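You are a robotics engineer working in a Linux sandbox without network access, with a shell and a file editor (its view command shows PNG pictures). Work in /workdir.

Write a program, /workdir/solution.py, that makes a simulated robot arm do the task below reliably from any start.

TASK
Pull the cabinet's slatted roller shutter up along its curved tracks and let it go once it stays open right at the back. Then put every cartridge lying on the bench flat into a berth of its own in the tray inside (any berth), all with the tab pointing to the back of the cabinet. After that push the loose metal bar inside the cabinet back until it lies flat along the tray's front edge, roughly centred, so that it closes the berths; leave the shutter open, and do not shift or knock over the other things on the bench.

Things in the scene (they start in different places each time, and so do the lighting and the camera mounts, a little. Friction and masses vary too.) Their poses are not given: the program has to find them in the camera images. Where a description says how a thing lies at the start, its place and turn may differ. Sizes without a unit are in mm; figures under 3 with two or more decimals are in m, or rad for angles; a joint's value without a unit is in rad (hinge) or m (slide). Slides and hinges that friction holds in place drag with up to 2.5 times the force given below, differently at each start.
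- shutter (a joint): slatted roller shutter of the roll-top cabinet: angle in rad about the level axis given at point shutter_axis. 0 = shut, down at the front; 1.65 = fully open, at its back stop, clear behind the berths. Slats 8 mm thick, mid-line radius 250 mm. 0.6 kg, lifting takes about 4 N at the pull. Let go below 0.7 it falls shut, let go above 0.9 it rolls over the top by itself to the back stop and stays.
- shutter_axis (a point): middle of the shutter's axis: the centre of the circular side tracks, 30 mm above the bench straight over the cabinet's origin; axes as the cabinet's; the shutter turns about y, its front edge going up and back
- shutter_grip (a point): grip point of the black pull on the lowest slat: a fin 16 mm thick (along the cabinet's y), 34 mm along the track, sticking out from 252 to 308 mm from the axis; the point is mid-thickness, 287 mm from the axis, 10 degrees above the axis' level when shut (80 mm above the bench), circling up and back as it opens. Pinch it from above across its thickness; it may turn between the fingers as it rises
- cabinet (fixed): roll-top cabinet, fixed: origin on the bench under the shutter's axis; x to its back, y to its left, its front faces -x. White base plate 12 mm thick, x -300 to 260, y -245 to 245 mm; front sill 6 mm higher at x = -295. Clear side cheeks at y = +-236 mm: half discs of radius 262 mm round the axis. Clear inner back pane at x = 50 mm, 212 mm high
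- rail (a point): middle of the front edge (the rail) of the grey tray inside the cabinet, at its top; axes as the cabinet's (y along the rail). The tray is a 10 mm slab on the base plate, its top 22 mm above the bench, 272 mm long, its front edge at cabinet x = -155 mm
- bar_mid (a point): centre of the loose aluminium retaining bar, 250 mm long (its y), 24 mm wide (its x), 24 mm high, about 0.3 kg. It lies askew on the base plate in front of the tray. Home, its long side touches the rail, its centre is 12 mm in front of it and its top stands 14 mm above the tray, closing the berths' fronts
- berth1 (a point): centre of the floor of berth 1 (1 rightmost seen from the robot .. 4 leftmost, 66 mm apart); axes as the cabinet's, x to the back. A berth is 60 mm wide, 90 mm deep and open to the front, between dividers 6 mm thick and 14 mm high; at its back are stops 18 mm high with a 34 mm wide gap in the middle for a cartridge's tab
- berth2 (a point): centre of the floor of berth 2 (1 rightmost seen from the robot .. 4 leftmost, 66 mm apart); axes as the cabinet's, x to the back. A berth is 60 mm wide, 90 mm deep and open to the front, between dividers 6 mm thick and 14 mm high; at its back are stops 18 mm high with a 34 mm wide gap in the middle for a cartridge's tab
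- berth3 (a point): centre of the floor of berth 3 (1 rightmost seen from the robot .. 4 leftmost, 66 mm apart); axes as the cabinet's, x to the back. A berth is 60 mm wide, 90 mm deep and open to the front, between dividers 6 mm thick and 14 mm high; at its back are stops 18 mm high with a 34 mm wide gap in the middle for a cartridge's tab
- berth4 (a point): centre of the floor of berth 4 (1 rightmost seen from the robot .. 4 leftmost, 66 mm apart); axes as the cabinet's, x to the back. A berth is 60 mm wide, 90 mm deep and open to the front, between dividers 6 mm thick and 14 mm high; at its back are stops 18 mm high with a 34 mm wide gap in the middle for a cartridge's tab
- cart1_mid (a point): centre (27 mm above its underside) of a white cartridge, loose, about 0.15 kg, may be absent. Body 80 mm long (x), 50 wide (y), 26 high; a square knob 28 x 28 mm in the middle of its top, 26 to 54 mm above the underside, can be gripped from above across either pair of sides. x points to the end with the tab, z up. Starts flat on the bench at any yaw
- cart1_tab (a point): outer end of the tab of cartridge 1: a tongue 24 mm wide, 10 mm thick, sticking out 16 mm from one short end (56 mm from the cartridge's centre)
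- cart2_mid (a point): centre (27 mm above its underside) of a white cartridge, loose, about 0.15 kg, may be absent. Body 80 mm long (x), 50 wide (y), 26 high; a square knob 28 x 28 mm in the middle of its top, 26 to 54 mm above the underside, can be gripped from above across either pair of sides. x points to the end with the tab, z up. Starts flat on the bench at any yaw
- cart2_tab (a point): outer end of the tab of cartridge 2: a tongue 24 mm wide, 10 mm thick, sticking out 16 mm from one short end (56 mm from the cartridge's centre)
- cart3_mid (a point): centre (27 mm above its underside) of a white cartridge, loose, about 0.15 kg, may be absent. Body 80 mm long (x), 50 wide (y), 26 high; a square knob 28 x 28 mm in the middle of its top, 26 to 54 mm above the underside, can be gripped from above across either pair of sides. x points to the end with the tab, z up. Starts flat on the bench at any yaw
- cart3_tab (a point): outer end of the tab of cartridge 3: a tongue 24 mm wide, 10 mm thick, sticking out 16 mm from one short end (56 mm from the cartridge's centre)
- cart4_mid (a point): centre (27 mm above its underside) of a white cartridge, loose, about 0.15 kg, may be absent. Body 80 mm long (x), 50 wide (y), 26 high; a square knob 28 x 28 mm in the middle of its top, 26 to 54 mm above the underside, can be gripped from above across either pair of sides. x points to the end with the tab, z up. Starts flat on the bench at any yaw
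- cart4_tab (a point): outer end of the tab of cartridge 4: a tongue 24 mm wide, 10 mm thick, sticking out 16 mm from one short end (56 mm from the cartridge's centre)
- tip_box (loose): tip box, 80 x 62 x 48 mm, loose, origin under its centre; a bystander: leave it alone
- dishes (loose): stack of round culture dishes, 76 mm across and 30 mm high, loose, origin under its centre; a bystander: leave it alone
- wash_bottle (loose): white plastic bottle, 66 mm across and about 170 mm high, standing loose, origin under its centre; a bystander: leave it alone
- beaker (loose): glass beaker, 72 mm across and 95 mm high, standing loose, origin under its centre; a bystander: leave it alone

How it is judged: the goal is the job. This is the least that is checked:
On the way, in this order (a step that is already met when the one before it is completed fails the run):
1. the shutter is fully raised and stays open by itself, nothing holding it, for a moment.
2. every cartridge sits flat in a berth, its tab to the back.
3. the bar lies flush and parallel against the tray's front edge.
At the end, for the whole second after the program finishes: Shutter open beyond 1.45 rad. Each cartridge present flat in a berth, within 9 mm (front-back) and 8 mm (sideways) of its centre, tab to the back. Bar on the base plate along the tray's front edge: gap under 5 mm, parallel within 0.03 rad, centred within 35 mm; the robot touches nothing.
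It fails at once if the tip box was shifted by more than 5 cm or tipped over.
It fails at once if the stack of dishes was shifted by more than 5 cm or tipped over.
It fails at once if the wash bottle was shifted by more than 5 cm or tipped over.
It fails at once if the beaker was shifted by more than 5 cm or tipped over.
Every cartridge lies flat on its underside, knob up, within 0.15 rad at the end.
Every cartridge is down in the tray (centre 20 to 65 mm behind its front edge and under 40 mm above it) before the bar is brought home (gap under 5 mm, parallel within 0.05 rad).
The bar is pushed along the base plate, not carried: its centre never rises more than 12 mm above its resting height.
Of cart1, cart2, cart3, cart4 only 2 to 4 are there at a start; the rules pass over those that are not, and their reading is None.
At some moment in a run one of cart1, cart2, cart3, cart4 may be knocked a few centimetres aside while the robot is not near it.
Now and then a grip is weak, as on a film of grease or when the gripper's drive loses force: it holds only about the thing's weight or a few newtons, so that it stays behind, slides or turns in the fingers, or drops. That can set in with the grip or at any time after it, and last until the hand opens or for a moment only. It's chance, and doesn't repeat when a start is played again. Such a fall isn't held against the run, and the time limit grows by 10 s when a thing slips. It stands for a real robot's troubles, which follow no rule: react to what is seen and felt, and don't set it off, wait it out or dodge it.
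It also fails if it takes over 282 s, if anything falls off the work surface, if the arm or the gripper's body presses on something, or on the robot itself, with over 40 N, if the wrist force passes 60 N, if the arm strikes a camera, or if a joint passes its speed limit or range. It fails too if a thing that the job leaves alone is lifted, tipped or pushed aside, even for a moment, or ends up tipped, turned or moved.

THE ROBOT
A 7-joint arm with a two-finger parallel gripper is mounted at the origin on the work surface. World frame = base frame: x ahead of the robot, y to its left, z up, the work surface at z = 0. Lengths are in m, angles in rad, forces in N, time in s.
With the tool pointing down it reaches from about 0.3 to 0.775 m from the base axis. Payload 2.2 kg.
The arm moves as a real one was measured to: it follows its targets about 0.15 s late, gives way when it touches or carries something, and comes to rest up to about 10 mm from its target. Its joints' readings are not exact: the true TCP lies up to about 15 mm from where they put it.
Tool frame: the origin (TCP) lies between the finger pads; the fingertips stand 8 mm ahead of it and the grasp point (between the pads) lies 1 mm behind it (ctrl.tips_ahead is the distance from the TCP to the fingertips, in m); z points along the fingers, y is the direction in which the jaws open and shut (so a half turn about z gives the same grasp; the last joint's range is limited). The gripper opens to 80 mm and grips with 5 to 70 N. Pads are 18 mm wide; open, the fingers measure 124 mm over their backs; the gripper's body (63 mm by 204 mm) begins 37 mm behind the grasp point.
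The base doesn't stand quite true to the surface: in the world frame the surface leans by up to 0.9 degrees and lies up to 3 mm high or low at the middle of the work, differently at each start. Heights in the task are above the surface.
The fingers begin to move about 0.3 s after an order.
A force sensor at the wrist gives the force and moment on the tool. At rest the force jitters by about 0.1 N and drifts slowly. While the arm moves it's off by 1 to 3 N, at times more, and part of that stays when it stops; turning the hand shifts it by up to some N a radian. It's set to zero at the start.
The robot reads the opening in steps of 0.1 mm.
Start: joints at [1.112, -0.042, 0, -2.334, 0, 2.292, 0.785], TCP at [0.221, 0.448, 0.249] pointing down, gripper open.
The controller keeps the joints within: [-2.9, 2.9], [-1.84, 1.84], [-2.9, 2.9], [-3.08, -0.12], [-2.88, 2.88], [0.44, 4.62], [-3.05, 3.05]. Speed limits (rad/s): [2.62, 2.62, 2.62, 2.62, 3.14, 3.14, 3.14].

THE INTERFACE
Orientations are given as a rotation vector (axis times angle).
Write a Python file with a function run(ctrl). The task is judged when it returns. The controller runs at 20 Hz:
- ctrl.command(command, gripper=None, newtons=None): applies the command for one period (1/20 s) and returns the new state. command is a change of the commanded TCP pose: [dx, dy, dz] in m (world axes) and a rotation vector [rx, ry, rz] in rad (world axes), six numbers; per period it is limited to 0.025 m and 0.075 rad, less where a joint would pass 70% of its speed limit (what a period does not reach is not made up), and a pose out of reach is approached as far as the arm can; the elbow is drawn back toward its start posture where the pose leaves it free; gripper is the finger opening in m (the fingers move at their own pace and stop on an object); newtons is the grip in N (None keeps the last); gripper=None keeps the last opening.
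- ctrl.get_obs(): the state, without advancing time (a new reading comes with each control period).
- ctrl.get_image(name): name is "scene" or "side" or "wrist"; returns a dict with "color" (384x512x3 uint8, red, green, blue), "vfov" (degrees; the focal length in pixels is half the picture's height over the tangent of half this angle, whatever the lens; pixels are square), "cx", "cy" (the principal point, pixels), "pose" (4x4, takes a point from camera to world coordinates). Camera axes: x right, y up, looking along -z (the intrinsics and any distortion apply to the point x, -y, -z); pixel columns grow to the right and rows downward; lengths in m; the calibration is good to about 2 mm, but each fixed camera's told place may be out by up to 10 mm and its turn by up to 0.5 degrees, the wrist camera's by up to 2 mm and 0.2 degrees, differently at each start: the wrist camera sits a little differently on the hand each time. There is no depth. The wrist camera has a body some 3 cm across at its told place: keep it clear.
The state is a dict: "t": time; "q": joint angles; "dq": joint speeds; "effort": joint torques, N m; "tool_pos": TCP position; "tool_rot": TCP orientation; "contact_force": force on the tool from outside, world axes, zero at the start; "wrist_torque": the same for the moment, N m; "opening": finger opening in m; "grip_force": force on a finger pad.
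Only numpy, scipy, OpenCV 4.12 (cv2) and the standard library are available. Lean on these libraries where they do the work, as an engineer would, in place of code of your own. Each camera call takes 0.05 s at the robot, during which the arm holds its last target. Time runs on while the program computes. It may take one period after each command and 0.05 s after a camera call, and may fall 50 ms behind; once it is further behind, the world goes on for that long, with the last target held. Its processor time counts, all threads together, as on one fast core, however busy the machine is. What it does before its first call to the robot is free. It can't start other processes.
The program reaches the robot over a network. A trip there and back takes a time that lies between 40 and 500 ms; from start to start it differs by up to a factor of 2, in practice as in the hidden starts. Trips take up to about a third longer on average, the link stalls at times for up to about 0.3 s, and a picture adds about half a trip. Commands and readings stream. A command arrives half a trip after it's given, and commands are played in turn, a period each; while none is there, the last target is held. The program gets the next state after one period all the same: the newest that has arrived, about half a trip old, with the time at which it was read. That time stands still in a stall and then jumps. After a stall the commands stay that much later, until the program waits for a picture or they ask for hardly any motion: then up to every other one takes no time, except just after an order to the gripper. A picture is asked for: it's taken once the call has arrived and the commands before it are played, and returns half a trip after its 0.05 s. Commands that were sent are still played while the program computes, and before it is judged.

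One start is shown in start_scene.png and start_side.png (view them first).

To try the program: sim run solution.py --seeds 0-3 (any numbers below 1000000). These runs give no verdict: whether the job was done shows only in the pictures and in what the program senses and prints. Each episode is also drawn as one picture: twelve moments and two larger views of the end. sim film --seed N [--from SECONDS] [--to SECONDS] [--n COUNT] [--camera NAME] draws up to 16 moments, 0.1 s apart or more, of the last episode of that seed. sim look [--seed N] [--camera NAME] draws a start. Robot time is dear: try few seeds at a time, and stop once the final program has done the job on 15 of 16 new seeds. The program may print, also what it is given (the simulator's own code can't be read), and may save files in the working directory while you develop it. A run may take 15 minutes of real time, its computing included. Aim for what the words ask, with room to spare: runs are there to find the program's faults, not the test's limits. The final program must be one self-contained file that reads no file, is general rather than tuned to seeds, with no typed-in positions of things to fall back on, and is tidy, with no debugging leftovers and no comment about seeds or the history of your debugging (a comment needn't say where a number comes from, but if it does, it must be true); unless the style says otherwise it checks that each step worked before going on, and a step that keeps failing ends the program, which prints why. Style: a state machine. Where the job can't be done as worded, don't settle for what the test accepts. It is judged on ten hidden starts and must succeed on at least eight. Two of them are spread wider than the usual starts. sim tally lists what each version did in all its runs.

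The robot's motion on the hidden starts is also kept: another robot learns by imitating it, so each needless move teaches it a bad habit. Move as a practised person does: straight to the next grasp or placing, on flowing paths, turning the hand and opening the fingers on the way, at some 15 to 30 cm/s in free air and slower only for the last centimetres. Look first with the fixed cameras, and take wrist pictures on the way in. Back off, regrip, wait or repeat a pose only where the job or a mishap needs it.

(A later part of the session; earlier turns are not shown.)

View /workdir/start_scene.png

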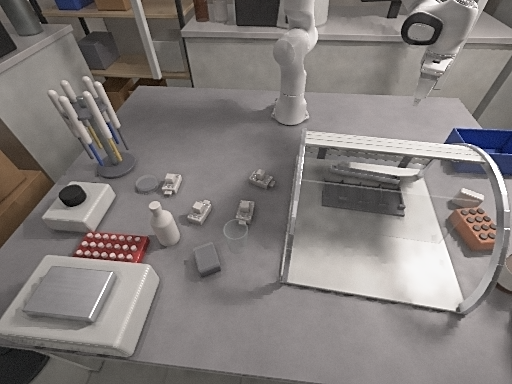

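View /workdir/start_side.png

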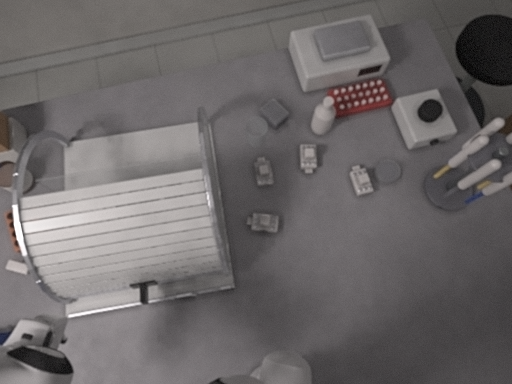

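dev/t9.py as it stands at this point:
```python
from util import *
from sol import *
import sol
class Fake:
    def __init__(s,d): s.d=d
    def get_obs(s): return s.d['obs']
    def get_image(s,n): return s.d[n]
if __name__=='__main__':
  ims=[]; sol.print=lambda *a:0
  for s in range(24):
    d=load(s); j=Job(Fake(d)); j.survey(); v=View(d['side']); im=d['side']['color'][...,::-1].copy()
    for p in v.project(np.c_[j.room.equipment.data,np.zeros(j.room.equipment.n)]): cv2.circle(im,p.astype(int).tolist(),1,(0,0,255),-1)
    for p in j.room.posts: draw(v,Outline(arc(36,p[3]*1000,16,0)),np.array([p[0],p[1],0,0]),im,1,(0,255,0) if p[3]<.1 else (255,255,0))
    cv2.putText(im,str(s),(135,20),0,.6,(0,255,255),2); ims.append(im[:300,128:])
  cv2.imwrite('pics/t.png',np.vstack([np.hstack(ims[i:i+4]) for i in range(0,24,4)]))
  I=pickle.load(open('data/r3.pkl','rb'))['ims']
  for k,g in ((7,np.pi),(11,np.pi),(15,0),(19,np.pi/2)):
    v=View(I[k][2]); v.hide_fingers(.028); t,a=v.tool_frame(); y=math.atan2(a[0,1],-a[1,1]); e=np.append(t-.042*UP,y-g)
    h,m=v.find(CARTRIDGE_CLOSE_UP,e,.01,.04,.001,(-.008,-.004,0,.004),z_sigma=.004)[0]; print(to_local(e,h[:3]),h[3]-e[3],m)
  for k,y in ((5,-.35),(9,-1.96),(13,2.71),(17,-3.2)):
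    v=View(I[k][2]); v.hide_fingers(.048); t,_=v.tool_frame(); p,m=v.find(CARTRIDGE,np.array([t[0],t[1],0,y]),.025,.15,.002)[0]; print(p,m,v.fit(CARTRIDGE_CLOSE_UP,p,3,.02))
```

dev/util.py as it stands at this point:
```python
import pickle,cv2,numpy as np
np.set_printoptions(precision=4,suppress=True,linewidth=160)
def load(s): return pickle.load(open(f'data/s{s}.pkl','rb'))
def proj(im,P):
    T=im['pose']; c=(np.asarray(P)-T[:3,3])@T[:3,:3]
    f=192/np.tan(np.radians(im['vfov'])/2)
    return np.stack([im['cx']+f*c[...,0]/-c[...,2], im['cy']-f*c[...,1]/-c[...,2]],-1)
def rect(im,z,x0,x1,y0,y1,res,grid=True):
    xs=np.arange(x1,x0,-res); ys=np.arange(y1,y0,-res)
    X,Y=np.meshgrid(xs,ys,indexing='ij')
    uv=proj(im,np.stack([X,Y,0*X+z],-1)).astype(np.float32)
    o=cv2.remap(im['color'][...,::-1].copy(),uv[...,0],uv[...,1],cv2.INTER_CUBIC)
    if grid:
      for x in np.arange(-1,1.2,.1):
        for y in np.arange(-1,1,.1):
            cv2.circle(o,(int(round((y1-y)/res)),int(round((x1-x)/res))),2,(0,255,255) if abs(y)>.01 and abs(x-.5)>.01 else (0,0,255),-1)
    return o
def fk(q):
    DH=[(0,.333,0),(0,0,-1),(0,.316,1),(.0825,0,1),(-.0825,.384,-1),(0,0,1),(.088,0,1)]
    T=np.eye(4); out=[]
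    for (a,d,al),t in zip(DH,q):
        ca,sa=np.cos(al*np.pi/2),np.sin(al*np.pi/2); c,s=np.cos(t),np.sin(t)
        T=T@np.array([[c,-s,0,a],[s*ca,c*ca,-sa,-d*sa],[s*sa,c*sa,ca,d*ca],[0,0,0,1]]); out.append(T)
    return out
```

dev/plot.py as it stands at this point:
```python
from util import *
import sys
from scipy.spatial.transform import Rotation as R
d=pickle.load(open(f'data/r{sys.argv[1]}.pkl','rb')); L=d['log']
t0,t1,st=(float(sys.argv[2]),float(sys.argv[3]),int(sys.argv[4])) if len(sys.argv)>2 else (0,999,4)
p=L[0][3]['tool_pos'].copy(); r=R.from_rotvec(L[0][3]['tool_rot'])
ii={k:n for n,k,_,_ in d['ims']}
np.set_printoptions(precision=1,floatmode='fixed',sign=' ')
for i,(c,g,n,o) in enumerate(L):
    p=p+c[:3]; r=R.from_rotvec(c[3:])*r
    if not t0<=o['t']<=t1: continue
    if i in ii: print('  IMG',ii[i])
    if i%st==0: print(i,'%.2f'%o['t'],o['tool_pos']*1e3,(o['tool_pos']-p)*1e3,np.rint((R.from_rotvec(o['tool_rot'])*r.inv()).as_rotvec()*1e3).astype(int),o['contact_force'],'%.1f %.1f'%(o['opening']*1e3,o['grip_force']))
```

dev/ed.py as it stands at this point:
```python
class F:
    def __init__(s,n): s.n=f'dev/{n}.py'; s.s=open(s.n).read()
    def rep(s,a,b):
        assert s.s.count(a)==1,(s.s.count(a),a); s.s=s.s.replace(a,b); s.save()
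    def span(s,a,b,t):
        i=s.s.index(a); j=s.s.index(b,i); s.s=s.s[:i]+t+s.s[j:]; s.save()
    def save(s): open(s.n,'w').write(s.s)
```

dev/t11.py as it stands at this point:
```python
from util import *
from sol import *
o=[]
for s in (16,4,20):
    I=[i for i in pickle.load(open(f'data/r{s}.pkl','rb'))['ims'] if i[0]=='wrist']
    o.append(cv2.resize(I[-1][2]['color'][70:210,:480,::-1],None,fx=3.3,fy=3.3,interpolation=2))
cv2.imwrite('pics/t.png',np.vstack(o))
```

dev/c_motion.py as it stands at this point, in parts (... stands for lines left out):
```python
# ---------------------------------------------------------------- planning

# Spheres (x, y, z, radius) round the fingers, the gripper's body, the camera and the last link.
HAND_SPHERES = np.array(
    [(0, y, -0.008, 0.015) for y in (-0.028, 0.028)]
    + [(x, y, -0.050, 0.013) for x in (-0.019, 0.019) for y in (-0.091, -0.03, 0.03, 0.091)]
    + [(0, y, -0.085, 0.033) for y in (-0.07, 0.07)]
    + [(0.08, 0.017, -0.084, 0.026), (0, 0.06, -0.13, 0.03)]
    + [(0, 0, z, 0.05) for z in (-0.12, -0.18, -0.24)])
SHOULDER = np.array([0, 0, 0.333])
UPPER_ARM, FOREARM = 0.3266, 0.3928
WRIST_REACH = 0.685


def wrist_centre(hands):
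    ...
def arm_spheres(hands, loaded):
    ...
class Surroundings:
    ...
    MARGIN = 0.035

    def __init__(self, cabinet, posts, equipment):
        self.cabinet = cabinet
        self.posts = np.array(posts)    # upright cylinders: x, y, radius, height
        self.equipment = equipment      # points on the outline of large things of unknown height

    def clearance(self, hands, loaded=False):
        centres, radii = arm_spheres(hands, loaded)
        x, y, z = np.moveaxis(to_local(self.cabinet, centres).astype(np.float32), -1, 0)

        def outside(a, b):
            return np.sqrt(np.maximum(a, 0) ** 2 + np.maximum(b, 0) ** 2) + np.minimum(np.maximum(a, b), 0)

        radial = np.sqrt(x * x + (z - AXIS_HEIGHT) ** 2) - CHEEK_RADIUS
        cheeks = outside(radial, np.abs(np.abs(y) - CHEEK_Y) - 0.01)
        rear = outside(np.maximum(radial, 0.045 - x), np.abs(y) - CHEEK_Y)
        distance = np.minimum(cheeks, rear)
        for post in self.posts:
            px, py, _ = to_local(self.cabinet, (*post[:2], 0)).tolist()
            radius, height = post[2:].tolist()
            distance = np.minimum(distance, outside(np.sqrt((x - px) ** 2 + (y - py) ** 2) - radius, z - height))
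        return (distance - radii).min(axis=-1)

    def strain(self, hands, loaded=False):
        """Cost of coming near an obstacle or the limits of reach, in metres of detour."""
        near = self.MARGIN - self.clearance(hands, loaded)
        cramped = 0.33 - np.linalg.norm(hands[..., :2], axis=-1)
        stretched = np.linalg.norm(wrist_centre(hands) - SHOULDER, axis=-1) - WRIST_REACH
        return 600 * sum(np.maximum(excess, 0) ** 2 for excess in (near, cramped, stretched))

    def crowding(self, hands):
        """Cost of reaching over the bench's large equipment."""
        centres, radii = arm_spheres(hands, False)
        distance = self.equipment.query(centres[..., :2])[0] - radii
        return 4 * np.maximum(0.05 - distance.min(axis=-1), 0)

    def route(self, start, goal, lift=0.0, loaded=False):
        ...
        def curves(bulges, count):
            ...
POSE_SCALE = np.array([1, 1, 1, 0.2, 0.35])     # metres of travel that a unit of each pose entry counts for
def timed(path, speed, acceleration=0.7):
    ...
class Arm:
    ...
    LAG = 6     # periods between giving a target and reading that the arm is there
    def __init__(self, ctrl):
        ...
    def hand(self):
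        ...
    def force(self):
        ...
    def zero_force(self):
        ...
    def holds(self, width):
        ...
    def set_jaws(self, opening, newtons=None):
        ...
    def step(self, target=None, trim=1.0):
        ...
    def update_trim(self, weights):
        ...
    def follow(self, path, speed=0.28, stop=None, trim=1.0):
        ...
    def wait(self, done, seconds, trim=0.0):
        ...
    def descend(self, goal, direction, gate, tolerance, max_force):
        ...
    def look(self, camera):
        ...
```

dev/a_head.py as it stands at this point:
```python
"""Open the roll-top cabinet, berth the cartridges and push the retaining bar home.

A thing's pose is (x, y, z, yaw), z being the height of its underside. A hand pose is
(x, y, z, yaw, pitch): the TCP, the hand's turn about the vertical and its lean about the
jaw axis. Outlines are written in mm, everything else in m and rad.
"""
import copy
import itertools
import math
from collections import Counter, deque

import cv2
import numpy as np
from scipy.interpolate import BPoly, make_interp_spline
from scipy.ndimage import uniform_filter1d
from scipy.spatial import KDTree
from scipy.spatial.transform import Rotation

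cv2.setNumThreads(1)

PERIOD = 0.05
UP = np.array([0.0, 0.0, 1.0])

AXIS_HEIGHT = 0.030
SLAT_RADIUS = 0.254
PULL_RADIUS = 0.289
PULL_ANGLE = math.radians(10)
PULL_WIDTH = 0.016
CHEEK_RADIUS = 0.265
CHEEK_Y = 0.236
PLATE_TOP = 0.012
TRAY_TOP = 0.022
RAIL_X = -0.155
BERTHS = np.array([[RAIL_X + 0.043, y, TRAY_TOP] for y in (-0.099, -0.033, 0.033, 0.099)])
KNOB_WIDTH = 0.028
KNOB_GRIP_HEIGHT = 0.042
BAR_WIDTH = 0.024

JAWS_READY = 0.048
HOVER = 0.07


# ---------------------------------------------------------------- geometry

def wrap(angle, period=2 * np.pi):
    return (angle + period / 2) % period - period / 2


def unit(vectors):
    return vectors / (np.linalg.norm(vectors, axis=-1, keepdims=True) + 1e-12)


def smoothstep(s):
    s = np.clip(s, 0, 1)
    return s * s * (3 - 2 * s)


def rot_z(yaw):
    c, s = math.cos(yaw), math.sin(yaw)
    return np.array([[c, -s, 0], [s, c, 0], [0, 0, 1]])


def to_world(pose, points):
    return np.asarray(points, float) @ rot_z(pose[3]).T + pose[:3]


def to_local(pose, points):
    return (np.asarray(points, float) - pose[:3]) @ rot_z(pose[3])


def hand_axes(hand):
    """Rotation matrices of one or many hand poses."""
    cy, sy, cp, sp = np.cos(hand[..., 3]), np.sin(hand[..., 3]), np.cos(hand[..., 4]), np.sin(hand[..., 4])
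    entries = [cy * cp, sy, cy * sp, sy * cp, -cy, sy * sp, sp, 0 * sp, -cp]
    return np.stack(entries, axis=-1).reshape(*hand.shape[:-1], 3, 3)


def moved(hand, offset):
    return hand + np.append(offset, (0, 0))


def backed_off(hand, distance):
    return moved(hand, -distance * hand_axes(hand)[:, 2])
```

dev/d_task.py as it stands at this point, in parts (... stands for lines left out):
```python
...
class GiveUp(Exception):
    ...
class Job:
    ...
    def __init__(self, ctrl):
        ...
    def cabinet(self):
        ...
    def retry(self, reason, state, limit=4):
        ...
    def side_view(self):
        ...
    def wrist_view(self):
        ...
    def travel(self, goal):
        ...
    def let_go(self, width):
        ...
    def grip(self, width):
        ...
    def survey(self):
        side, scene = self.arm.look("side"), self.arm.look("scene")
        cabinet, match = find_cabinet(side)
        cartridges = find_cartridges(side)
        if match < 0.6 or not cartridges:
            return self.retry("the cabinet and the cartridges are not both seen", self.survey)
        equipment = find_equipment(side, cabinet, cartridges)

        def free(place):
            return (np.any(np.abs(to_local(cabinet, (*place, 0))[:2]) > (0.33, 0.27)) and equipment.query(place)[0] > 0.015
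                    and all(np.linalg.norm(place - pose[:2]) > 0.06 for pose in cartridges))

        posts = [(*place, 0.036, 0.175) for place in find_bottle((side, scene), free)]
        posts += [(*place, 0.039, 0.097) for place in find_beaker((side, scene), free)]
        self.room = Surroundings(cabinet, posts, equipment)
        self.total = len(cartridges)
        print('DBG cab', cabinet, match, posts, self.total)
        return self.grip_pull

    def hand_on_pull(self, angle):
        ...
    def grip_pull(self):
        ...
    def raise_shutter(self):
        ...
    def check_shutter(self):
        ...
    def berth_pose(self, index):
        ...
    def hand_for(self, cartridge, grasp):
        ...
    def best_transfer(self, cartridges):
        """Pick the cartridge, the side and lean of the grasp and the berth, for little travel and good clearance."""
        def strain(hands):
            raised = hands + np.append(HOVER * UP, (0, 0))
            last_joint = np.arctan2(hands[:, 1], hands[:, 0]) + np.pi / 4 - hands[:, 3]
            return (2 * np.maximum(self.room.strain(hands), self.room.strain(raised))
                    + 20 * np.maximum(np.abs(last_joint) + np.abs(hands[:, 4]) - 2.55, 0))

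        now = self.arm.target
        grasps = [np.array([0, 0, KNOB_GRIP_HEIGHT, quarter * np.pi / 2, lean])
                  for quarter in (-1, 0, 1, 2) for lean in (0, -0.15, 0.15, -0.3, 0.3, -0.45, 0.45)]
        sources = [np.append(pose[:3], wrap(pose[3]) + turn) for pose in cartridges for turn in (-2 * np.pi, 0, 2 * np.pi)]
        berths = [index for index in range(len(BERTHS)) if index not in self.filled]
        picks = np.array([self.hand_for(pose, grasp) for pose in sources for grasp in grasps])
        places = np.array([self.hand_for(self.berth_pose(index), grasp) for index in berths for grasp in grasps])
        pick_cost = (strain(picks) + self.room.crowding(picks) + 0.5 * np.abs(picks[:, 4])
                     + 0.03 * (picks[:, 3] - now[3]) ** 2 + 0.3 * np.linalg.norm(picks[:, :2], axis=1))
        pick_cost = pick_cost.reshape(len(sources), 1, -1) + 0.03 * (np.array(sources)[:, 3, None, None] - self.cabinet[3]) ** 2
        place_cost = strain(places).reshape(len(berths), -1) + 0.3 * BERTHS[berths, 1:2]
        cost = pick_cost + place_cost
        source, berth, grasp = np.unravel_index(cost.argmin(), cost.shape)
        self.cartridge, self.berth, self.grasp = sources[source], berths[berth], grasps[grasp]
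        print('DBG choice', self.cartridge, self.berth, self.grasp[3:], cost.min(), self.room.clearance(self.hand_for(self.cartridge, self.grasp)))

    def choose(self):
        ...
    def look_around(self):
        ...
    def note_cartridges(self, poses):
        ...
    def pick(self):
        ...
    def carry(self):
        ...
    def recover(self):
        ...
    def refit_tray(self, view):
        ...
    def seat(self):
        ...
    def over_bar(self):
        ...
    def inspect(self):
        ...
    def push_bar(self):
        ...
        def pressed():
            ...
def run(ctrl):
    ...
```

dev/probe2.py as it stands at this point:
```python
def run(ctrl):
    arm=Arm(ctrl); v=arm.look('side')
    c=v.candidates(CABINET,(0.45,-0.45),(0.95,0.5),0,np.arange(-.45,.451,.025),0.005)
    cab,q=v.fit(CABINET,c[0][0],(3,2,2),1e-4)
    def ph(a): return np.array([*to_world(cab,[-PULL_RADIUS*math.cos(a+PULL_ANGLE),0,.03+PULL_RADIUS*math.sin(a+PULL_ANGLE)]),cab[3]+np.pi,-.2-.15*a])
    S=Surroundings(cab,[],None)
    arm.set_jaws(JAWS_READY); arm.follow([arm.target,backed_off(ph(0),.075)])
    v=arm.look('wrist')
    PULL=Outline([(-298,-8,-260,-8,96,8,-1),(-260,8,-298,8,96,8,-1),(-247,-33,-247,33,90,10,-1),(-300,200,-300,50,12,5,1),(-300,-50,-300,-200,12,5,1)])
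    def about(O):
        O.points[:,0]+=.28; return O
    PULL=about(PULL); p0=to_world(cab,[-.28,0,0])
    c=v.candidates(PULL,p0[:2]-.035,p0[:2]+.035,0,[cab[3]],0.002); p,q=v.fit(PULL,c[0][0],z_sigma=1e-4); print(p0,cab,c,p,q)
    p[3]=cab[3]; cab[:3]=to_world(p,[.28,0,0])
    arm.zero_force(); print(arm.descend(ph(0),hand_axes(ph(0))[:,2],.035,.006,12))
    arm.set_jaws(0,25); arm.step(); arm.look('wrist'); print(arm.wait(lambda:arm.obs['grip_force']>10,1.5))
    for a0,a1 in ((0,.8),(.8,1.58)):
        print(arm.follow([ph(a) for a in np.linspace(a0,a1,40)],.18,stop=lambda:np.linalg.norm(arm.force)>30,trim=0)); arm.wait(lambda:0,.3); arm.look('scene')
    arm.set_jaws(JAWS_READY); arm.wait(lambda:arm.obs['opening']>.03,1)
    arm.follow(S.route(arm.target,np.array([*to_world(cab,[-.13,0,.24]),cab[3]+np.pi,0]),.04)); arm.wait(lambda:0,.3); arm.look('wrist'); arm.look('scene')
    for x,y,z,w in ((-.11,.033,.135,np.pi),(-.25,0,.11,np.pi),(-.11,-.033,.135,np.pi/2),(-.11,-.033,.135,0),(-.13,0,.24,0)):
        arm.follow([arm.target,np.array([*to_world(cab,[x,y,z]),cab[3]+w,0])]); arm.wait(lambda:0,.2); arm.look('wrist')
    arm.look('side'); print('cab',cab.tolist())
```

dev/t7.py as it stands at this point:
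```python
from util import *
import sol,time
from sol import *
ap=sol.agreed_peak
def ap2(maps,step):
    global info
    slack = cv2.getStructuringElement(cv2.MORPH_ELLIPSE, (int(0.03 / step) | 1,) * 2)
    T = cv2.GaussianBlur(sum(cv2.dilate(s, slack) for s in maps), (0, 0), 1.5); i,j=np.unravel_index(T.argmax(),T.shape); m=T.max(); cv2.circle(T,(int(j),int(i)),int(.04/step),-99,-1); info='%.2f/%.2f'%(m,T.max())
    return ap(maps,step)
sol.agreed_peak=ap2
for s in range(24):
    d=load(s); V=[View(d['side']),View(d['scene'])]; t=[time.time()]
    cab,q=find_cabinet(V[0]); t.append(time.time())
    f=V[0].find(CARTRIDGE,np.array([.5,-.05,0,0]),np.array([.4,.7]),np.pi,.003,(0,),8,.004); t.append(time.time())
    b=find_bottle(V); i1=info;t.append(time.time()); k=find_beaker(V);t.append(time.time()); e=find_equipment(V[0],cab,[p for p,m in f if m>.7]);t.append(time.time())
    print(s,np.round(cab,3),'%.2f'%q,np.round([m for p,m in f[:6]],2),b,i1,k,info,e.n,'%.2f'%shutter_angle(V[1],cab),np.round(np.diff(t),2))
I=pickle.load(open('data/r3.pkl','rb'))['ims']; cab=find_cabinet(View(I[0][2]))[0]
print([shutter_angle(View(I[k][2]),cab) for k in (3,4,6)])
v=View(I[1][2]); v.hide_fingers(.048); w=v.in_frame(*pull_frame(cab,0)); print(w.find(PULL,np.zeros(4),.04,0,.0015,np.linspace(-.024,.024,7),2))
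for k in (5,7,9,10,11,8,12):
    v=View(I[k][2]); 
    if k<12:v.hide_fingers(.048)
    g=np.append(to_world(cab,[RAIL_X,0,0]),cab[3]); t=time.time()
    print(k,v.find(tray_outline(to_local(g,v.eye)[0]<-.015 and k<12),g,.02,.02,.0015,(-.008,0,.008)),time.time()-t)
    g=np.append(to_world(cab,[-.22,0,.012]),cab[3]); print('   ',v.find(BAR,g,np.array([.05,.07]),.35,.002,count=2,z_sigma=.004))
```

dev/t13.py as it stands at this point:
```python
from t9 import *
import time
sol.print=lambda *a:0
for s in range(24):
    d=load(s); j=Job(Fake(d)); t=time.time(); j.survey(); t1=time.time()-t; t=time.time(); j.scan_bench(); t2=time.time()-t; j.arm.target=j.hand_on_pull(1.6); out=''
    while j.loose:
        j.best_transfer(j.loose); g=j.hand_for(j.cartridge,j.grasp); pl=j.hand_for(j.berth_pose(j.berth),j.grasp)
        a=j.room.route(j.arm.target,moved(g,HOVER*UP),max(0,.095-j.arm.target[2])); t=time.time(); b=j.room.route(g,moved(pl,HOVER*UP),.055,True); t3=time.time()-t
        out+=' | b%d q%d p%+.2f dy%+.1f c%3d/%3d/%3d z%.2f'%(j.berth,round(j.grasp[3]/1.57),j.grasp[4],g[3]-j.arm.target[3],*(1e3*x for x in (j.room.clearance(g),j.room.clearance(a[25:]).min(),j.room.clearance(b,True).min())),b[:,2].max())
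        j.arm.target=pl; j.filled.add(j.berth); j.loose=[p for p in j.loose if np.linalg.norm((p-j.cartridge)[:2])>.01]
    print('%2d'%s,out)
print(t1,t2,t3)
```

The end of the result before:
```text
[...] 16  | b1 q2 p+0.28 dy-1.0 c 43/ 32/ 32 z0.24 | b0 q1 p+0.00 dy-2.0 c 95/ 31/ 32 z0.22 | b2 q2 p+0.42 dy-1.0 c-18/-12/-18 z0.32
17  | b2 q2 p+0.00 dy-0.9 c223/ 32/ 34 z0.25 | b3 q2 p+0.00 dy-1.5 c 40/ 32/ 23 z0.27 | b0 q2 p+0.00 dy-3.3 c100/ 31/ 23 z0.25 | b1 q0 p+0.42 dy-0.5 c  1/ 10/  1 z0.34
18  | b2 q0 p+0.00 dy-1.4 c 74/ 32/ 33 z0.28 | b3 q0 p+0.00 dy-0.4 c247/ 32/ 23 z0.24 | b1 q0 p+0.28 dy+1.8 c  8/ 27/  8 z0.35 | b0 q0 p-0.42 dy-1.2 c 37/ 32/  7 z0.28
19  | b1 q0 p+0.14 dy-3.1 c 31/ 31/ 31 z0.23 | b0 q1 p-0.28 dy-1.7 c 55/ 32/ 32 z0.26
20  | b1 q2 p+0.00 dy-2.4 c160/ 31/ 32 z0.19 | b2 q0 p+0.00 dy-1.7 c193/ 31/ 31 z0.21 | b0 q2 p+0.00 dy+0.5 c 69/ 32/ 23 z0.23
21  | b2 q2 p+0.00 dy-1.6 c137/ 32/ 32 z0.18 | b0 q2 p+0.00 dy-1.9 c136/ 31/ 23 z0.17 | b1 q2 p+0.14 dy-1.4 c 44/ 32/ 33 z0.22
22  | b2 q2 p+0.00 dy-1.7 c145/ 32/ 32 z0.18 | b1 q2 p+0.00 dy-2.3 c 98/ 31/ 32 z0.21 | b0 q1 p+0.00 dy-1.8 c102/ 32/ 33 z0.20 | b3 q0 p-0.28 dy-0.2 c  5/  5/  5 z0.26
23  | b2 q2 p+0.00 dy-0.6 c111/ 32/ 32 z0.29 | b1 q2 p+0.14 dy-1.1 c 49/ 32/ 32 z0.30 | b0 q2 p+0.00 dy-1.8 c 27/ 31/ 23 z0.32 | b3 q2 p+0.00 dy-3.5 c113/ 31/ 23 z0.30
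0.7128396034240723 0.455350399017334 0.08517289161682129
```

```bash
cd /workdir; cat > dev/t14.py <<'E'
from t9 import *
sol.print=lambda *a:0
def parts(room,c,r):
    x,y,z=to_local(room.cabinet,c).T
    o=lambda a,b: np.hypot(np.maximum(a,0),np.maximum(b,0))+np.minimum(np.maximum(a,b),0)
    rad=np.hypot(x,z-.03)-CHEEK_RADIUS
    D={'cheek':o(rad,abs(abs(y)-CHEEK_Y)-.01),'rear':o(np.maximum(rad,.045-x),abs(y)-CHEEK_Y)}
    for i,p in enumerate(room.posts): D['post%d'%i]=o(np.linalg.norm(c[:,:2]-p[:2],axis=1)-p[2],z-p[3])
    return ' '.join('%s:%d(s%d)'%(k,1e3*(d-r).min(),(d-r).argmin()) for k,d in D.items() if (d-r).min()<.035)
j=Job(Fake(load(16))); j.survey(); j.room.cabinet=np.array([.695,.105,.01,-.015])
for c,_,_,o in pickle.load(open('data/r16.pkl','rb'))['log'][::6]:
    if 39.5<o['t']<43.5:
        T=fk(o['q'])[4]; j.arm.obs=o; cc,r=arm_spheres(j.arm.hand,False); w=(T@[0,.075,0,1])[:3]
        print('%.1f'%o['t'],parts(j.room,cc,r),'| true',parts(j.room,w[None],.058),w-cc[-3],np.round(o['effort'][[0,2,4]],1))
for s in (0,6,7,13,16,17,18,22):
    j=Job(Fake(load(s))); j.survey(); j.scan_bench(); print(s,j.room.posts[:,:2].ravel())
    for p in j.loose:
        best=[]
        for q in (-1,0,1,2):
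            G=[np.array([0,0,.04,q*np.pi/2,l]) for l in np.linspace(-.56,.56,9)]
            g=max(G,key=lambda g:min(.035,j.room.clearance(j.hand_for(p,g)))-.01*abs(g[4])); h=j.hand_for(p,g)
            best.append((j.room.clearance(h),'    q%d l%+.2f yaw%.1f '%(q,g[4],wrap(h[3]))+parts(j.room,*arm_spheres(h,False))+' | place '+str([int(1e3*j.room.clearance(j.hand_for(j.berth_pose(b),g))) for b in range(4)])))
        if max(best[1][0],best[3][0])<.03: print('  ',p); print('\n'.join(b for _,b in best))
E
python3 dev/t14.py
```

```text
39.6 cheek:7(s2) | true  [ 0.0122  0.0065 -0.0006] [-1.1  0.2  1.6]
40.3 cheek:3(s18) post0:-26(s12) post1:26(s6) | true cheek:-2(s0) [ 0.0116  0.0058 -0.0001] [-0.7  1.9  1. ]
40.6 cheek:6(s18) post0:-27(s12) post1:25(s6) | true cheek:0(s0) [ 0.0117  0.0058 -0.0001] [-2.4  1.1  0.2]
40.9 cheek:7(s18) post0:-20(s12) post1:4(s6) | true cheek:0(s0) [ 0.0137  0.0067 -0.0004] [0.3 2.9 0. ]
41.2 cheek:2(s18) post0:-22(s12) post1:-1(s6) | true cheek:-4(s0) [ 0.0124  0.0061 -0.0003] [-1.3  2.3 -0.1]
41.5 cheek:1(s18) post0:-24(s12) post1:-2(s6) | true cheek:-4(s0) [ 0.0109  0.0052 -0.0002] [-1.   2.6 -0.1]
41.8 cheek:0(s18) post0:-27(s12) post1:-3(s6) | true cheek:-4(s0) [ 0.0095  0.0045 -0.0001] [-1.   2.7 -0.2]
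42.1 cheek:0(s18) post0:-27(s12) post1:-3(s6) | true cheek:-4(s0) [ 0.0092  0.0043 -0.0001] [-1.   2.8 -0.1]
42.4 cheek:0(s18) post0:-27(s12) post1:-3(s6) | true cheek:-4(s0) [ 0.0087  0.0041 -0.0001] [-1.   3.1 -0.1]
42.7 cheek:6(s18) post0:-36(s12) post1:23(s6) | true cheek:5(s0) [0.0034 0.0008 0.0003] [-1.7  2.6 -0.1]
43.0 post0:11(s12) | true  [0.005  0.0018 0.0002] [-0.5  3.2  0.2]
43.3 cheek:11(s2) | true  [ 0.0059  0.0024 -0.    ] [-0.7  2.6 -0.1]
0 [ 0.697 -0.321  0.786 -0.204]
   [ 0.5807 -0.1997  0.0002 -1.3084]
    q-1 l-0.56 yaw-2.9 cheek:-12(s18) | place [-50, 15, 51, 51]
    q0 l-0.42 yaw-1.3 cheek:23(s18) post0:27(s15) | place [7, 7, 7, 7]
    q1 l+0.56 yaw0.3 cheek:-12(s18) | place [-50, 15, 51, 51]
    q2 l+0.42 yaw1.8 cheek:20(s12) post0:26(s13) | place [7, 7, 7, 7]
6 [ 0.763 -0.36   0.8   -0.236]
   [ 0.5184 -0.142   0.0002  0.3779]
    q-1 l-0.42 yaw-1.2  | place [-19, 37, 51, 51]
    q0 l+0.56 yaw0.4 cheek:16(s6) | place [23, 89, 89, 23]
    q1 l+0.42 yaw1.9  | place [-19, 37, 51, 51]
    q2 l-0.56 yaw-2.8 cheek:16(s5) | place [23, 89, 89, 23]
   [ 0.6668 -0.1603  0.0002 -2.0855]
    q-1 l+0.42 yaw2.6 cheek:10(s19) post1:27(s14) | place [51, 51, 38, -19]
    q0 l-0.28 yaw-2.1 cheek:21(s18) post1:6(s2) | place [23, 28, 28, 23]
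    q1 l-0.14 yaw-0.5 cheek:-11(s18) post1:-2(s12) | place [51, 51, 51, 10]
    q2 l+0.28 yaw1.1 cheek:21(s18) post1:6(s9) | place [23, 38, 38, 23]
7 [ 0.709 -0.369  0.592 -0.386  0.466 -0.62   0.294  0.448  0.232  0.114]
   [ 0.6706 -0.2522  0.0002  2.7248]
    q-1 l-0.28 yaw1.2 post0:34(s5) | place [0, 48, 51, 51]
    q0 l+0.00 yaw2.7 post0:10(s2) post1:7(s6) | place [23, 49, 49, 23]
    q1 l+0.28 yaw-2.0 post0:34(s6) | place [0, 48, 51, 47]
    q2 l+0.00 yaw-0.4 post0:8(s12) post1:7(s5) | place [23, 89, 89, 23]
13 [ 0.763 -0.321  0.748 -0.188]
   [ 0.6391 -0.0895  0.0002 -0.6774]
    q-1 l-0.42 yaw-2.2 cheek:4(s18) post1:0(s2) | place [-19, 33, 51, 51]
    q0 l-0.28 yaw-0.7 cheek:-21(s18) rear:32(s6) post1:-20(s12) | place [23, 28, 28, 23]
    q1 l+0.42 yaw0.9 cheek:4(s18) post1:0(s9) | place [-19, 33, 51, 51]
    q2 l+0.56 yaw2.5 cheek:5(s9) rear:33(s9) post1:11(s14) | place [-22, -22, -22, -22]
16 [ 0.736 -0.351  0.808 -0.214]
   [ 0.6664 -0.2396  0.0003 -2.5917]
    q-1 l+0.28 yaw2.1 cheek:-6(s18) post0:6(s15) post1:-8(s5) | place [47, 51, 46, 5]
    q0 l-0.56 yaw-2.6 cheek:-5(s18) post0:-11(s2) | place [-22, -22, -22, -22]
    q1 l-0.28 yaw-1.0 cheek:-6(s18) post0:-29(s12) post1:-8(s6) | place [51, 51, 46, 0]
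    q2 l+0.56 yaw0.5 cheek:-5(s18) post0:-11(s9) | place [-22, -22, -22, -22]
17 [ 0.742 -0.366  0.752 -0.168]
   [ 0.6526 -0.1001  0.0002  2.6566]
    q-1 l+0.42 yaw1.1 cheek:30(s18) post1:-20(s9) | place [51, 51, 45, -19]
    q0 l+0.42 yaw2.7 cheek:1(s18) rear:11(s18) post1:6(s14) | place [23, 89, 89, 23]
    q1 l-0.42 yaw-2.1 cheek:30(s18) post1:-20(s2) | place [51, 51, 45, -19]
    q2 l-0.14 yaw-0.5 cheek:-27(s18) rear:13(s2) post1:-14(s12) | place [23, 89, 89, 23]
18 [ 0.751 -0.303  0.818 -0.168]
   [ 0.6605 -0.1362  0.0002  1.7357]
    q-1 l+0.56 yaw0.2 cheek:-20(s18) | place [51, 51, 15, -50]
    q0 l+0.28 yaw1.7 cheek:21(s18) post1:8(s5) | place [23, 75, 75, 23]
    q1 l-0.56 yaw-3.0 cheek:-20(s18) | place [51, 51, 15, -50]
    q2 l-0.28 yaw-1.4 cheek:21(s18) post1:8(s6) | place [23, 89, 89, 23]
22 [ 0.697 -0.345  0.812 -0.23 ]
   [ 0.5836 -0.2713  0.0003  1.3977]
    q-1 l+0.56 yaw-0.2  | place [51, 51, 15, -50]
    q0 l-0.56 yaw1.4 post0:18(s5) | place [-22, -22, -22, -22]
    q1 l+0.00 yaw3.0  | place [51, 51, 51, 20]
    q2 l+0.56 yaw-1.7 post0:18(s6) | place [-22, -22, -22, -22]
```

```bash
cd /workdir; cat > dev/diff.py <<'E'
from util import *
import sys
o=[]
for s in sys.argv[1:]:
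    I=[i[2]['color'][...,::-1] for i in pickle.load(open(f'data/r{s}.pkl','rb'))['ims'] if i[0]=='scene']
    a,b=[cv2.cvtColor(x.copy(),cv2.COLOR_BGR2GRAY).astype(float)[70:290,40:290] for x in (I[0],I[-1])]; b*=np.median(a/(b+1e-3))
    im=cv2.resize(np.clip(np.dstack([a,a,b])*1.3,0,255).astype(np.uint8),None,fx=2,fy=2,interpolation=2); cv2.putText(im,s,(5,20),0,.7,(0,255,255),2); o.append(im)
while len(o)%3:o.append(o[0]*0)
cv2.imwrite('pics/d.png',np.vstack([np.hstack(o[i:i+3]) for i in range(0,len(o),3)]))
E
python3 dev/diff.py 16 4 20
cat > dev/t15.py <<'E'
from t9 import *
sol.print=lambda *a:0
o=[]
for s in (2,3,7):
  d=load(s); j=Job(Fake(d)); j.survey(); p=j.room.posts[0]
  for n in ('scene','side'):
    v=View(d[n]); b=p[:2]-v.eye[:2]; Z,Y=np.meshgrid(np.arange(.22,-.06,-.0005),np.arange(.06,-.06,-.0005),indexing='ij')
    uv=v.project(to_world(np.r_[p[:2],0,math.atan2(b[1],b[0])],np.stack([0*Y,Y,Z],-1))).astype(np.float32); im=cv2.remap(d[n]['color'][...,::-1].copy(),uv[...,0],uv[...,1],2)
    im[::20,::20]=(0,255,255); im[40::100,::4]=(0,0,255); o.append(im)
cv2.imwrite('pics/t.png',np.hstack(o))
E
python3 dev/t15.py; sim film --seed 16 --from 40 --to 43 --n 6 --camera scene
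```

View /workdir/pics/d.png

View /workdir/pics/t.png

```text
picture: /workdir/pics/part_0_16.png
```

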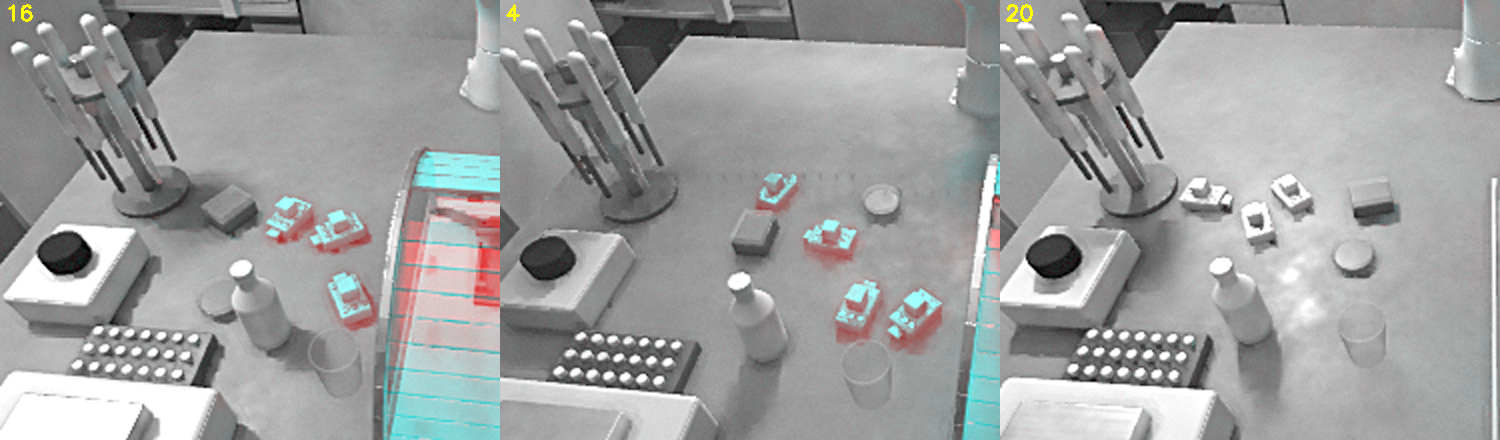

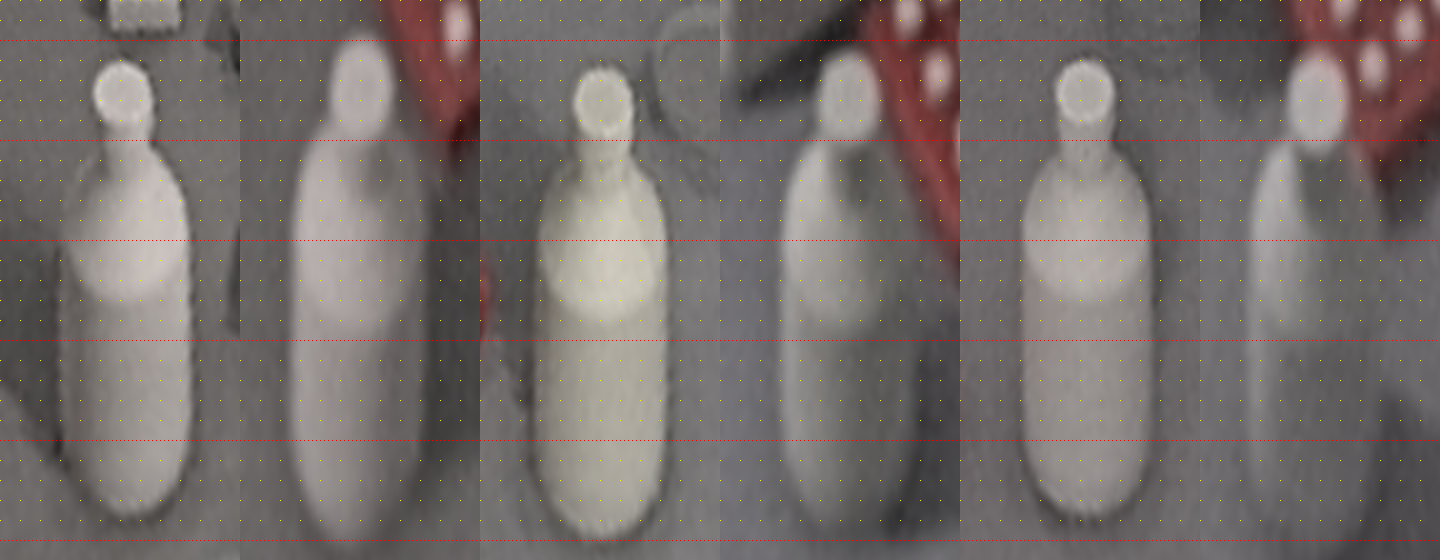

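```bash
cd /workdir; for s in 3 4 16 20; do python3 dev/plot.py $s 4.4 6.2 7; echo; done
PYTHONPATH=dev python3 - <<'E'
from ed import F
m=F('c_motion')
m.span("    + [(x, y, -0.050","    + [(0, 0, z, 0.05)","""    + [(side * x, y, -0.051, 0.014) for side in (1, -1) for x, y in ((0.012, -0.09), (0.017, -0.035), (0.017, 0.035), (0.012, 0.09))]
    + [(0, y, -0.085, 0.03) for y in (-0.072, 0.072)]
    + [(*CAMERA_PLACE, 0.024), (0, 0.06, -0.13, 0.028)]
""")
m.rep("(0, 0, z, 0.05)","(0, 0, z, 0.046)")
m.span("    def clearance(","    def crowding",'''    def clearances(self, hands, loaded=False):
        """The arm's distance from the cabinet and from the loose things."""
        def outside(a, b):
            return np.sqrt(np.maximum(a, 0) ** 2 + np.maximum(b, 0) ** 2) + np.minimum(np.maximum(a, b), 0)

        centres, radii = arm_spheres(hands, loaded)
        x, y, z = np.moveaxis(to_local(self.cabinet, centres), -1, 0)
        radial = np.sqrt(x * x + (z - AXIS_HEIGHT) ** 2) - CHEEK_RADIUS
        cheeks = outside(radial, np.abs(np.abs(y) - CHEEK_Y) - 0.008)
        rear = outside(np.maximum(radial, 0.048 - x), np.abs(y) - CHEEK_Y)
        open_pull = np.sqrt((x - 0.07) ** 2 + y * y + (z - 0.305) ** 2) - 0.03
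        posts = [outside(np.linalg.norm(centres[..., :2] - post[:2], axis=-1) - post[2], z - post[3]) for post in self.posts]
        return [(np.min(distances, axis=0) - radii).min(axis=-1) for distances in ((cheeks, rear, open_pull), posts)]

    def strain(self, hands, loaded=False):
        """Cost of coming near an obstacle or the limits of reach, in metres of detour."""
        cabinet, loose = self.clearances(hands, loaded)
        span = np.linalg.norm(wrist_centre(hands) - SHOULDER, axis=-1)
        cramped = np.maximum(0.32 - np.linalg.norm(hands[..., :2], axis=-1), 0.245 - span)
        excesses = self.MARGIN - cabinet, self.MARGIN - loose, 2 * (0.015 - loose), cramped, span - WRIST_REACH
        return 600 * sum(np.maximum(excess, 0) ** 2 for excess in excesses)

''')
F('a_head').rep("CHEEK_RADIUS = 0.265","CHEEK_RADIUS = 0.263")
t=F('d_task')
t.span("        posts = [(*place","        self.room = Surr","""        posts = [(*place, *tier) for place in find_bottle((side, scene)) for tier in BOTTLE_TIERS]
        posts += [(*place, *BEAKER_SIZE) for place in find_beaker((side, scene))]
""")
F('a_head').rep("\nJAWS_READY","BOTTLE_TIERS = (0.034, 0.112), (0.027, 0.132), (0.017, 0.175)      # radius, height\nBEAKER_SIZE = 0.038, 0.096\n\nJAWS_READY")
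t.rep("self.room.clearance(","self.room.clearances(")
t.span("        def strain(hands):","        now = ","""        def strain(hands):
            lifts = np.outer((0, HOVER / 2, HOVER), np.append(UP, (0, 0)))
            last_joint = np.arctan2(hands[:, 1], hands[:, 0]) + np.pi / 4 - hands[:, 3]
            return (2 * self.room.strain(hands + lifts[:, None]).max(axis=0)
                    + 20 * np.maximum(np.abs(last_joint) + 0.7 * np.abs(hands[:, 4]) - 2.6, 0))

""")
t.rep("np.linspace(-0.56, 0.56, 9)","np.linspace(-0.6, 0.6, 17)")
v=F('b_vision')
v.span("    slack = cv2.getStr","    enough, peaks","""    slack = cv2.getStructuringElement(cv2.MORPH_ELLIPSE, (int(0.03 / step) | 1,) * 2)
    total = cv2.GaussianBlur(maps[0] + cv2.dilate(maps[1], slack), (0, 0), 0.7)
""")
v.rep('''"""The place that scores best in all cameras, allowing for their calibration errors, and any close rivals."""''','''"""The best place in the first camera's map that the second bears out nearby, and any close rivals."""''')
s=open('dev/t13.py').read()
s=s.replace("c%3d/%3d/%3d","c%3d,%3d/%3d/%3d").replace("j.room.clearance(g),j.room.clearance(a[25:]).min(),j.room.clearance(b,True).min()","*j.room.clearances(g),np.min(j.room.clearances(a[25:])),np.min(j.room.clearances(b,True))").replace("print('%2d'%s,out)","print('%2d'%s,out,np.round(j.room.posts[2:,:2].ravel(),3))")
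open('dev/t13.py','w').write(s)
E
python3 dev/t13.py
```

```text
70 4.54 [ 405.9  196.6   87.6] [-7.0 -3.0  4.5] [-16  14 -10] [-0.7  0.5 -0.5] 48.0 0.0
77 4.88 [ 408.5  197.8   84.6] [-4.3 -1.8  1.5] [-14  12 -11] [-0.4  0.3 -0.3] 44.6 0.0
84 5.24 [ 408.8  197.4   84.6] [-4.1 -2.2  0.9] [-14  13 -10] [-4.1 -1.7  3.4] 16.0 25.0
91 5.58 [ 408.8  197.4   84.7] [ -8.5  -2.2 -22.5] [-14  26 -10] [-5.2 -1.3  2.3] 16.0 25.0
98 5.95 [ 412.4  197.6  100.0] [-27.6  -2.3 -67.2] [-13  52  -9] [-11.5  -5.8  -5.3] 16.0 25.0

77 4.70 [ 403.1  260.0   89.2] [-6.0 -1.6  2.3] [-11  18  -1] [ 1.0 -0.1 -0.0] 48.0 0.0
84 5.05 [ 404.0  260.4   89.0] [-5.2 -1.2  2.0] [-10  18  -1] [ 0.9  0.2 -0.1] 29.8 0.0
91 5.40 [ 404.2  259.1   88.8] [-5.4 -2.5 -4.1] [-10  20  -4] [-4.0 -2.6  6.5] 15.9 25.0
98 5.73 [ 404.3  259.1   88.9] [-16.3  -1.7 -46.2] [-9 43 -4] [-3.2 -2.2  3.2] 15.9 25.0
105 6.08 [ 407.1  259.1  100.3] [-43.8   0.6 -96.5] [-5 71 -9] [-10.6  -5.8  -4.7] 15.9 25.0

70 4.71 [ 401.9  117.5  104.3] [-10.3  -0.3  13.6] [ -5  20 -10] [ 0.0  0.6 -0.1] 48.0 0.0
77 5.05 [ 406.8  117.6   91.2] [-6.6 -0.3  3.2] [ -8  19 -10] [ 0.4  0.2 -0.2] 48.0 0.0
84 5.40 [ 408.4  117.8   89.5] [-5.0 -0.0  1.5] [ -8  18 -10] [ 0.5  0.7  0.0] 44.6 0.0
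91 5.74 [ 408.4  118.6   89.4] [-5.2  1.2  0.9] [-7 17 -8] [-4.3 -1.0  6.5] 15.9 25.0
98 6.11 [ 408.5  118.6   89.5] [ -9.5   1.2 -22.5] [-6 29 -8] [-3.6  0.2  3.1] 15.9 25.0

70 4.51 [ 362.7  267.6   86.9] [-5.6 -3.0  3.6] [-13  18   4] [-0.0 -0.7  0.4] 48.0 0.0
77 4.86 [ 365.0  267.5   85.2] [-3.3 -3.1  1.8] [-11  16   0] [-0.4 -1.1 -0.1] 41.8 0.0
84 5.21 [ 365.3  268.6   85.3] [-3.2 -2.1  1.3] [-9 14  1] [-4.7 -2.9  5.9] 15.9 25.0
91 5.55 [ 365.3  268.6   85.4] [ -8.2  -2.1 -21.9] [-10  25   2] [-2.6 -1.0 -1.7] 16.0 25.0
98 5.91 [ 369.2  268.9  101.0] [-26.9  -2.1 -66.2] [-12  48  -5] [-10.3  -6.8  -5.3] 15.9 25.0

 0  | b1 q2 p+0.00 dy-1.3 c117,225/ 33/ 33 z0.15 | b2 q2 p+0.00 dy-1.6 c169,139/ 31/ 32 z0.18 | b0 q2 p+0.38 dy-1.2 c 16, 52/ 20/ 16 z0.27 | b3 q2 p+0.30 dy-3.0 c 94, 31/ 31/ 12 z0.22 [ 0.703 -0.318  0.786 -0.2  ]
 1  | b1 q2 p+0.00 dy-1.1 c187, 61/ 33/ 32 z0.20 | b2 q2 p+0.15 dy-1.4 c 30, 87/ 31/ 30 z0.23 | b0 q0 p+0.00 dy-2.2 c146,160/ 32/ 24 z0.18 [ 0.73  -0.327  0.806 -0.21 ]
 2  | b2 q0 p+0.00 dy-1.2 c 97, 39/ 31/ 33 z0.30 | b1 q2 p+0.00 dy+0.7 c260,101/ 32/ 32 z0.26 | b0 q2 p+0.15 dy-1.8 c 39,116/ 31/ 24 z0.30 [ 0.73  -0.339  0.816 -0.212]
 3  | b2 q2 p+0.00 dy-0.4 c 98,165/ 33/ 33 z0.19 | b0 q0 p+0.00 dy-0.4 c 38, 76/ 31/ 24 z0.23 | b1 q2 p+0.00 dy-0.1 c 45,187/ 31/ 34 z0.18 | b3 q2 p+0.00 dy-2.0 c179,191/ 32/ 24 z0.17 [ 0.748 -0.357  0.758 -0.164]
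 4  | b2 q2 p+0.00 dy-1.6 c112, 95/ 32/ 34 z0.20 | b0 q0 p+0.00 dy-0.1 c 33, 48/ 32/ 25 z0.33 | b1 q2 p+0.00 dy-0.2 c261,244/ 31/ 32 z0.19 | b3 q1 p+0.60 dy-2.1 c 41, 26/ 32/ 19 z0.34 [ 0.73  -0.324  0.792 -0.142]
 5  | b1 q2 p+0.00 dy-2.3 c189,123/ 31/ 33 z0.25 | b2 q2 p+0.30 dy-1.5 c 37,156/ 32/ 33 z0.27 [ 0.724 -0.345  0.776 -0.19 ]
 6  | b2 q0 p+0.00 dy-1.4 c 63, 89/ 32/ 33 z0.22 | b3 q0 p+0.00 dy+0.3 c131,178/ 32/ 24 z0.18 | b1 q0 p+0.60 dy+0.4 c 21,214/ 21/ 21 z0.29 | b0 q2 p+0.38 dy+1.1 c 40, 10/ 32/ 10 z0.28 [ 0.763 -0.36   0.8   -0.234]
 7  | b1 q2 p+0.15 dy-2.0 c 30,161/ 32/ 30 z0.35 | b2 q0 p+0.15 dy-0.4 c106,  8/ 27/  8 z0.38 [ 0.712 -0.366  0.598 -0.384  0.3    0.45 ]
 8  | b2 q2 p+0.00 dy-1.7 c144,220/ 33/ 32 z0.16 | b0 q0 p-0.07 dy-0.3 c136, 29/ 32/ 25 z0.23 | b1 q2 p+0.00 dy-0.1 c231, 50/ 32/ 32 z0.20 [ 0.676 -0.408  0.802 -0.172]
 9  | b2 q0 p+0.00 dy-1.1 c271,117/ 36/ 32 z0.21 | b0 q0 p+0.00 dy-1.4 c 49, 87/ 32/ 24 z0.21 | b1 q2 p+0.00 dy+1.0 c 74,235/ 30/ 33 z0.16 | b3 q0 p+0.00 dy-0.8 c146,179/ 31/ 24 z0.18 [ 0.745 -0.351  0.774 -0.166]
10  | b2 q0 p+0.00 dy-1.7 c 60,230/ 32/ 35 z0.28 | b1 q0 p+0.38 dy+1.9 c 40, 58/ 32/ 29 z0.34 | b0 q1 p-0.30 dy-1.1 c 40,144/ 32/ 32 z0.29 [ 0.691 -0.384  0.8   -0.212]
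11  | b1 q2 p+0.00 dy-2.1 c188,100/ 31/ 33 z0.29 | b2 q0 p+0.00 dy-0.7 c 57,194/ 31/ 32 z0.29 | b0 q2 p+0.00 dy+1.0 c155,193/ 32/ 24 z0.29 [ 0.715 -0.363  0.768 -0.222]
12  | b2 q2 p+0.00 dy-1.5 c 29,127/ 32/ 29 z0.21 | b1 q0 p+0.30 dy-0.8 c 37, 64/ 32/ 32 z0.24 | b0 q2 p+0.00 dy+0.3 c118, 38/ 32/ 24 z0.23 [ 0.73  -0.327  0.794 -0.162]
13  | b1 q2 p+0.00 dy-1.2 c113, 98/ 32/ 33 z0.20 | b2 q0 p+0.30 dy-2.0 c 32,105/ 31/ 32 z0.21 | b3 q2 p+0.38 dy+0.2 c141, 25/ 32/ 21 z0.25 | b0 q2 p+0.45 dy-0.6 c  5, 29/  7/  5 z0.28 [ 0.76  -0.321  0.744 -0.188]
14  | b1 q2 p+0.00 dy-1.4 c261,165/ 47/ 32 z0.17 | b0 q1 p+0.15 dy-1.7 c 41, 61/ 32/ 32 z0.23 [ 0.703 -0.372  0.832 -0.2  ]
15  | b2 q0 p+0.00 dy-1.0 c186,209/ 33/ 33 z0.18 | b1 q0 p+0.00 dy+0.1 c257,186/ 32/ 32 z0.20 | b0 q0 p+0.38 dy+0.4 c 32,117/ 32/ 24 z0.26 [ 0.685 -0.357  0.768 -0.206]
16  | b1 q2 p+0.22 dy-1.0 c 37,114/ 31/ 32 z0.23 | b2 q1 p+0.00 dy-2.0 c 98,126/ 30/ 33 z0.18 | b0 q-1 p+0.30 dy+0.6 c  0,  3/ 21/  0 z0.31 [ 0.736 -0.357  0.812 -0.224]
17  | b2 q2 p+0.00 dy-0.9 c226,260/ 34/ 31 z0.24 | b0 q2 p+0.00 dy-1.5 c 94, 45/ 32/ 24 z0.29 | b1 q2 p+0.00 dy-3.3 c234,104/ 31/ 33 z0.28 | b3 q0 p+0.45 dy-0.5 c  6, 10/ 16/  6 z0.34 [ 0.739 -0.369  0.748 -0.17 ]
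18  | b2 q0 p+0.00 dy-1.4 c192, 85/ 33/ 32 z0.25 | b1 q0 p+0.00 dy-0.4 c250,268/ 32/ 32 z0.24 | b3 q0 p-0.38 dy-1.2 c 29,127/ 31/ 24 z0.27 | b0 q0 p+0.30 dy+1.8 c 27, 12/ 32/ 12 z0.34 [ 0.751 -0.3    0.816 -0.164]
19  | b1 q0 p+0.00 dy-3.1 c153, 34/ 34/ 33 z0.21 | b0 q1 p-0.15 dy-1.7 c 30, 86/ 32/ 30 z0.24 [ 0.697 -0.375  0.788 -0.154]
20  | b1 q0 p+0.00 dy-1.7 c350,210/ 55/ 31 z0.20 | b2 q2 p+0.00 dy+0.8 c235,176/ 31/ 32 z0.18 | b0 q2 p+0.00 dy-2.7 c255, 85/ 31/ 24 z0.20 [ 0.727 -0.378  0.76  -0.18 ]
21  | b2 q2 p+0.00 dy-1.6 c145,139/ 32/ 32 z0.18 | b1 q2 p+0.00 dy-1.9 c141,271/ 32/ 32 z0.16 | b0 q2 p+0.07 dy-1.4 c 34, 68/ 31/ 24 z0.24 [ 0.715 -0.345  0.732 -0.234]
22  | b0 q2 p+0.00 dy-0.2 c105,265/ 33/ 24 z0.18 | b2 q2 p+0.00 dy-1.7 c213,155/ 32/ 32 z0.18 | b1 q2 p+0.00 dy-2.3 c276,109/ 32/ 32 z0.21 | b3 q0 p-0.38 dy-1.8 c 63, 25/ 31/ 24 z0.25 [ 0.7   -0.348  0.812 -0.232]
23  | b1 q2 p+0.00 dy-0.6 c242,128/ 32/ 33 z0.29 | b2 q0 p+0.00 dy-0.3 c161,185/ 31/ 33 z0.29 | b0 q2 p+0.00 dy+1.3 c 43, 37/ 32/ 24 z0.34 | b3 q2 p+0.07 dy-1.1 c 40,186/ 31/ 25 z0.29 [ 0.697 -0.351  0.766 -0.174]
0.6790375709533691 0.3197803497314453 0.15222406387329102
```

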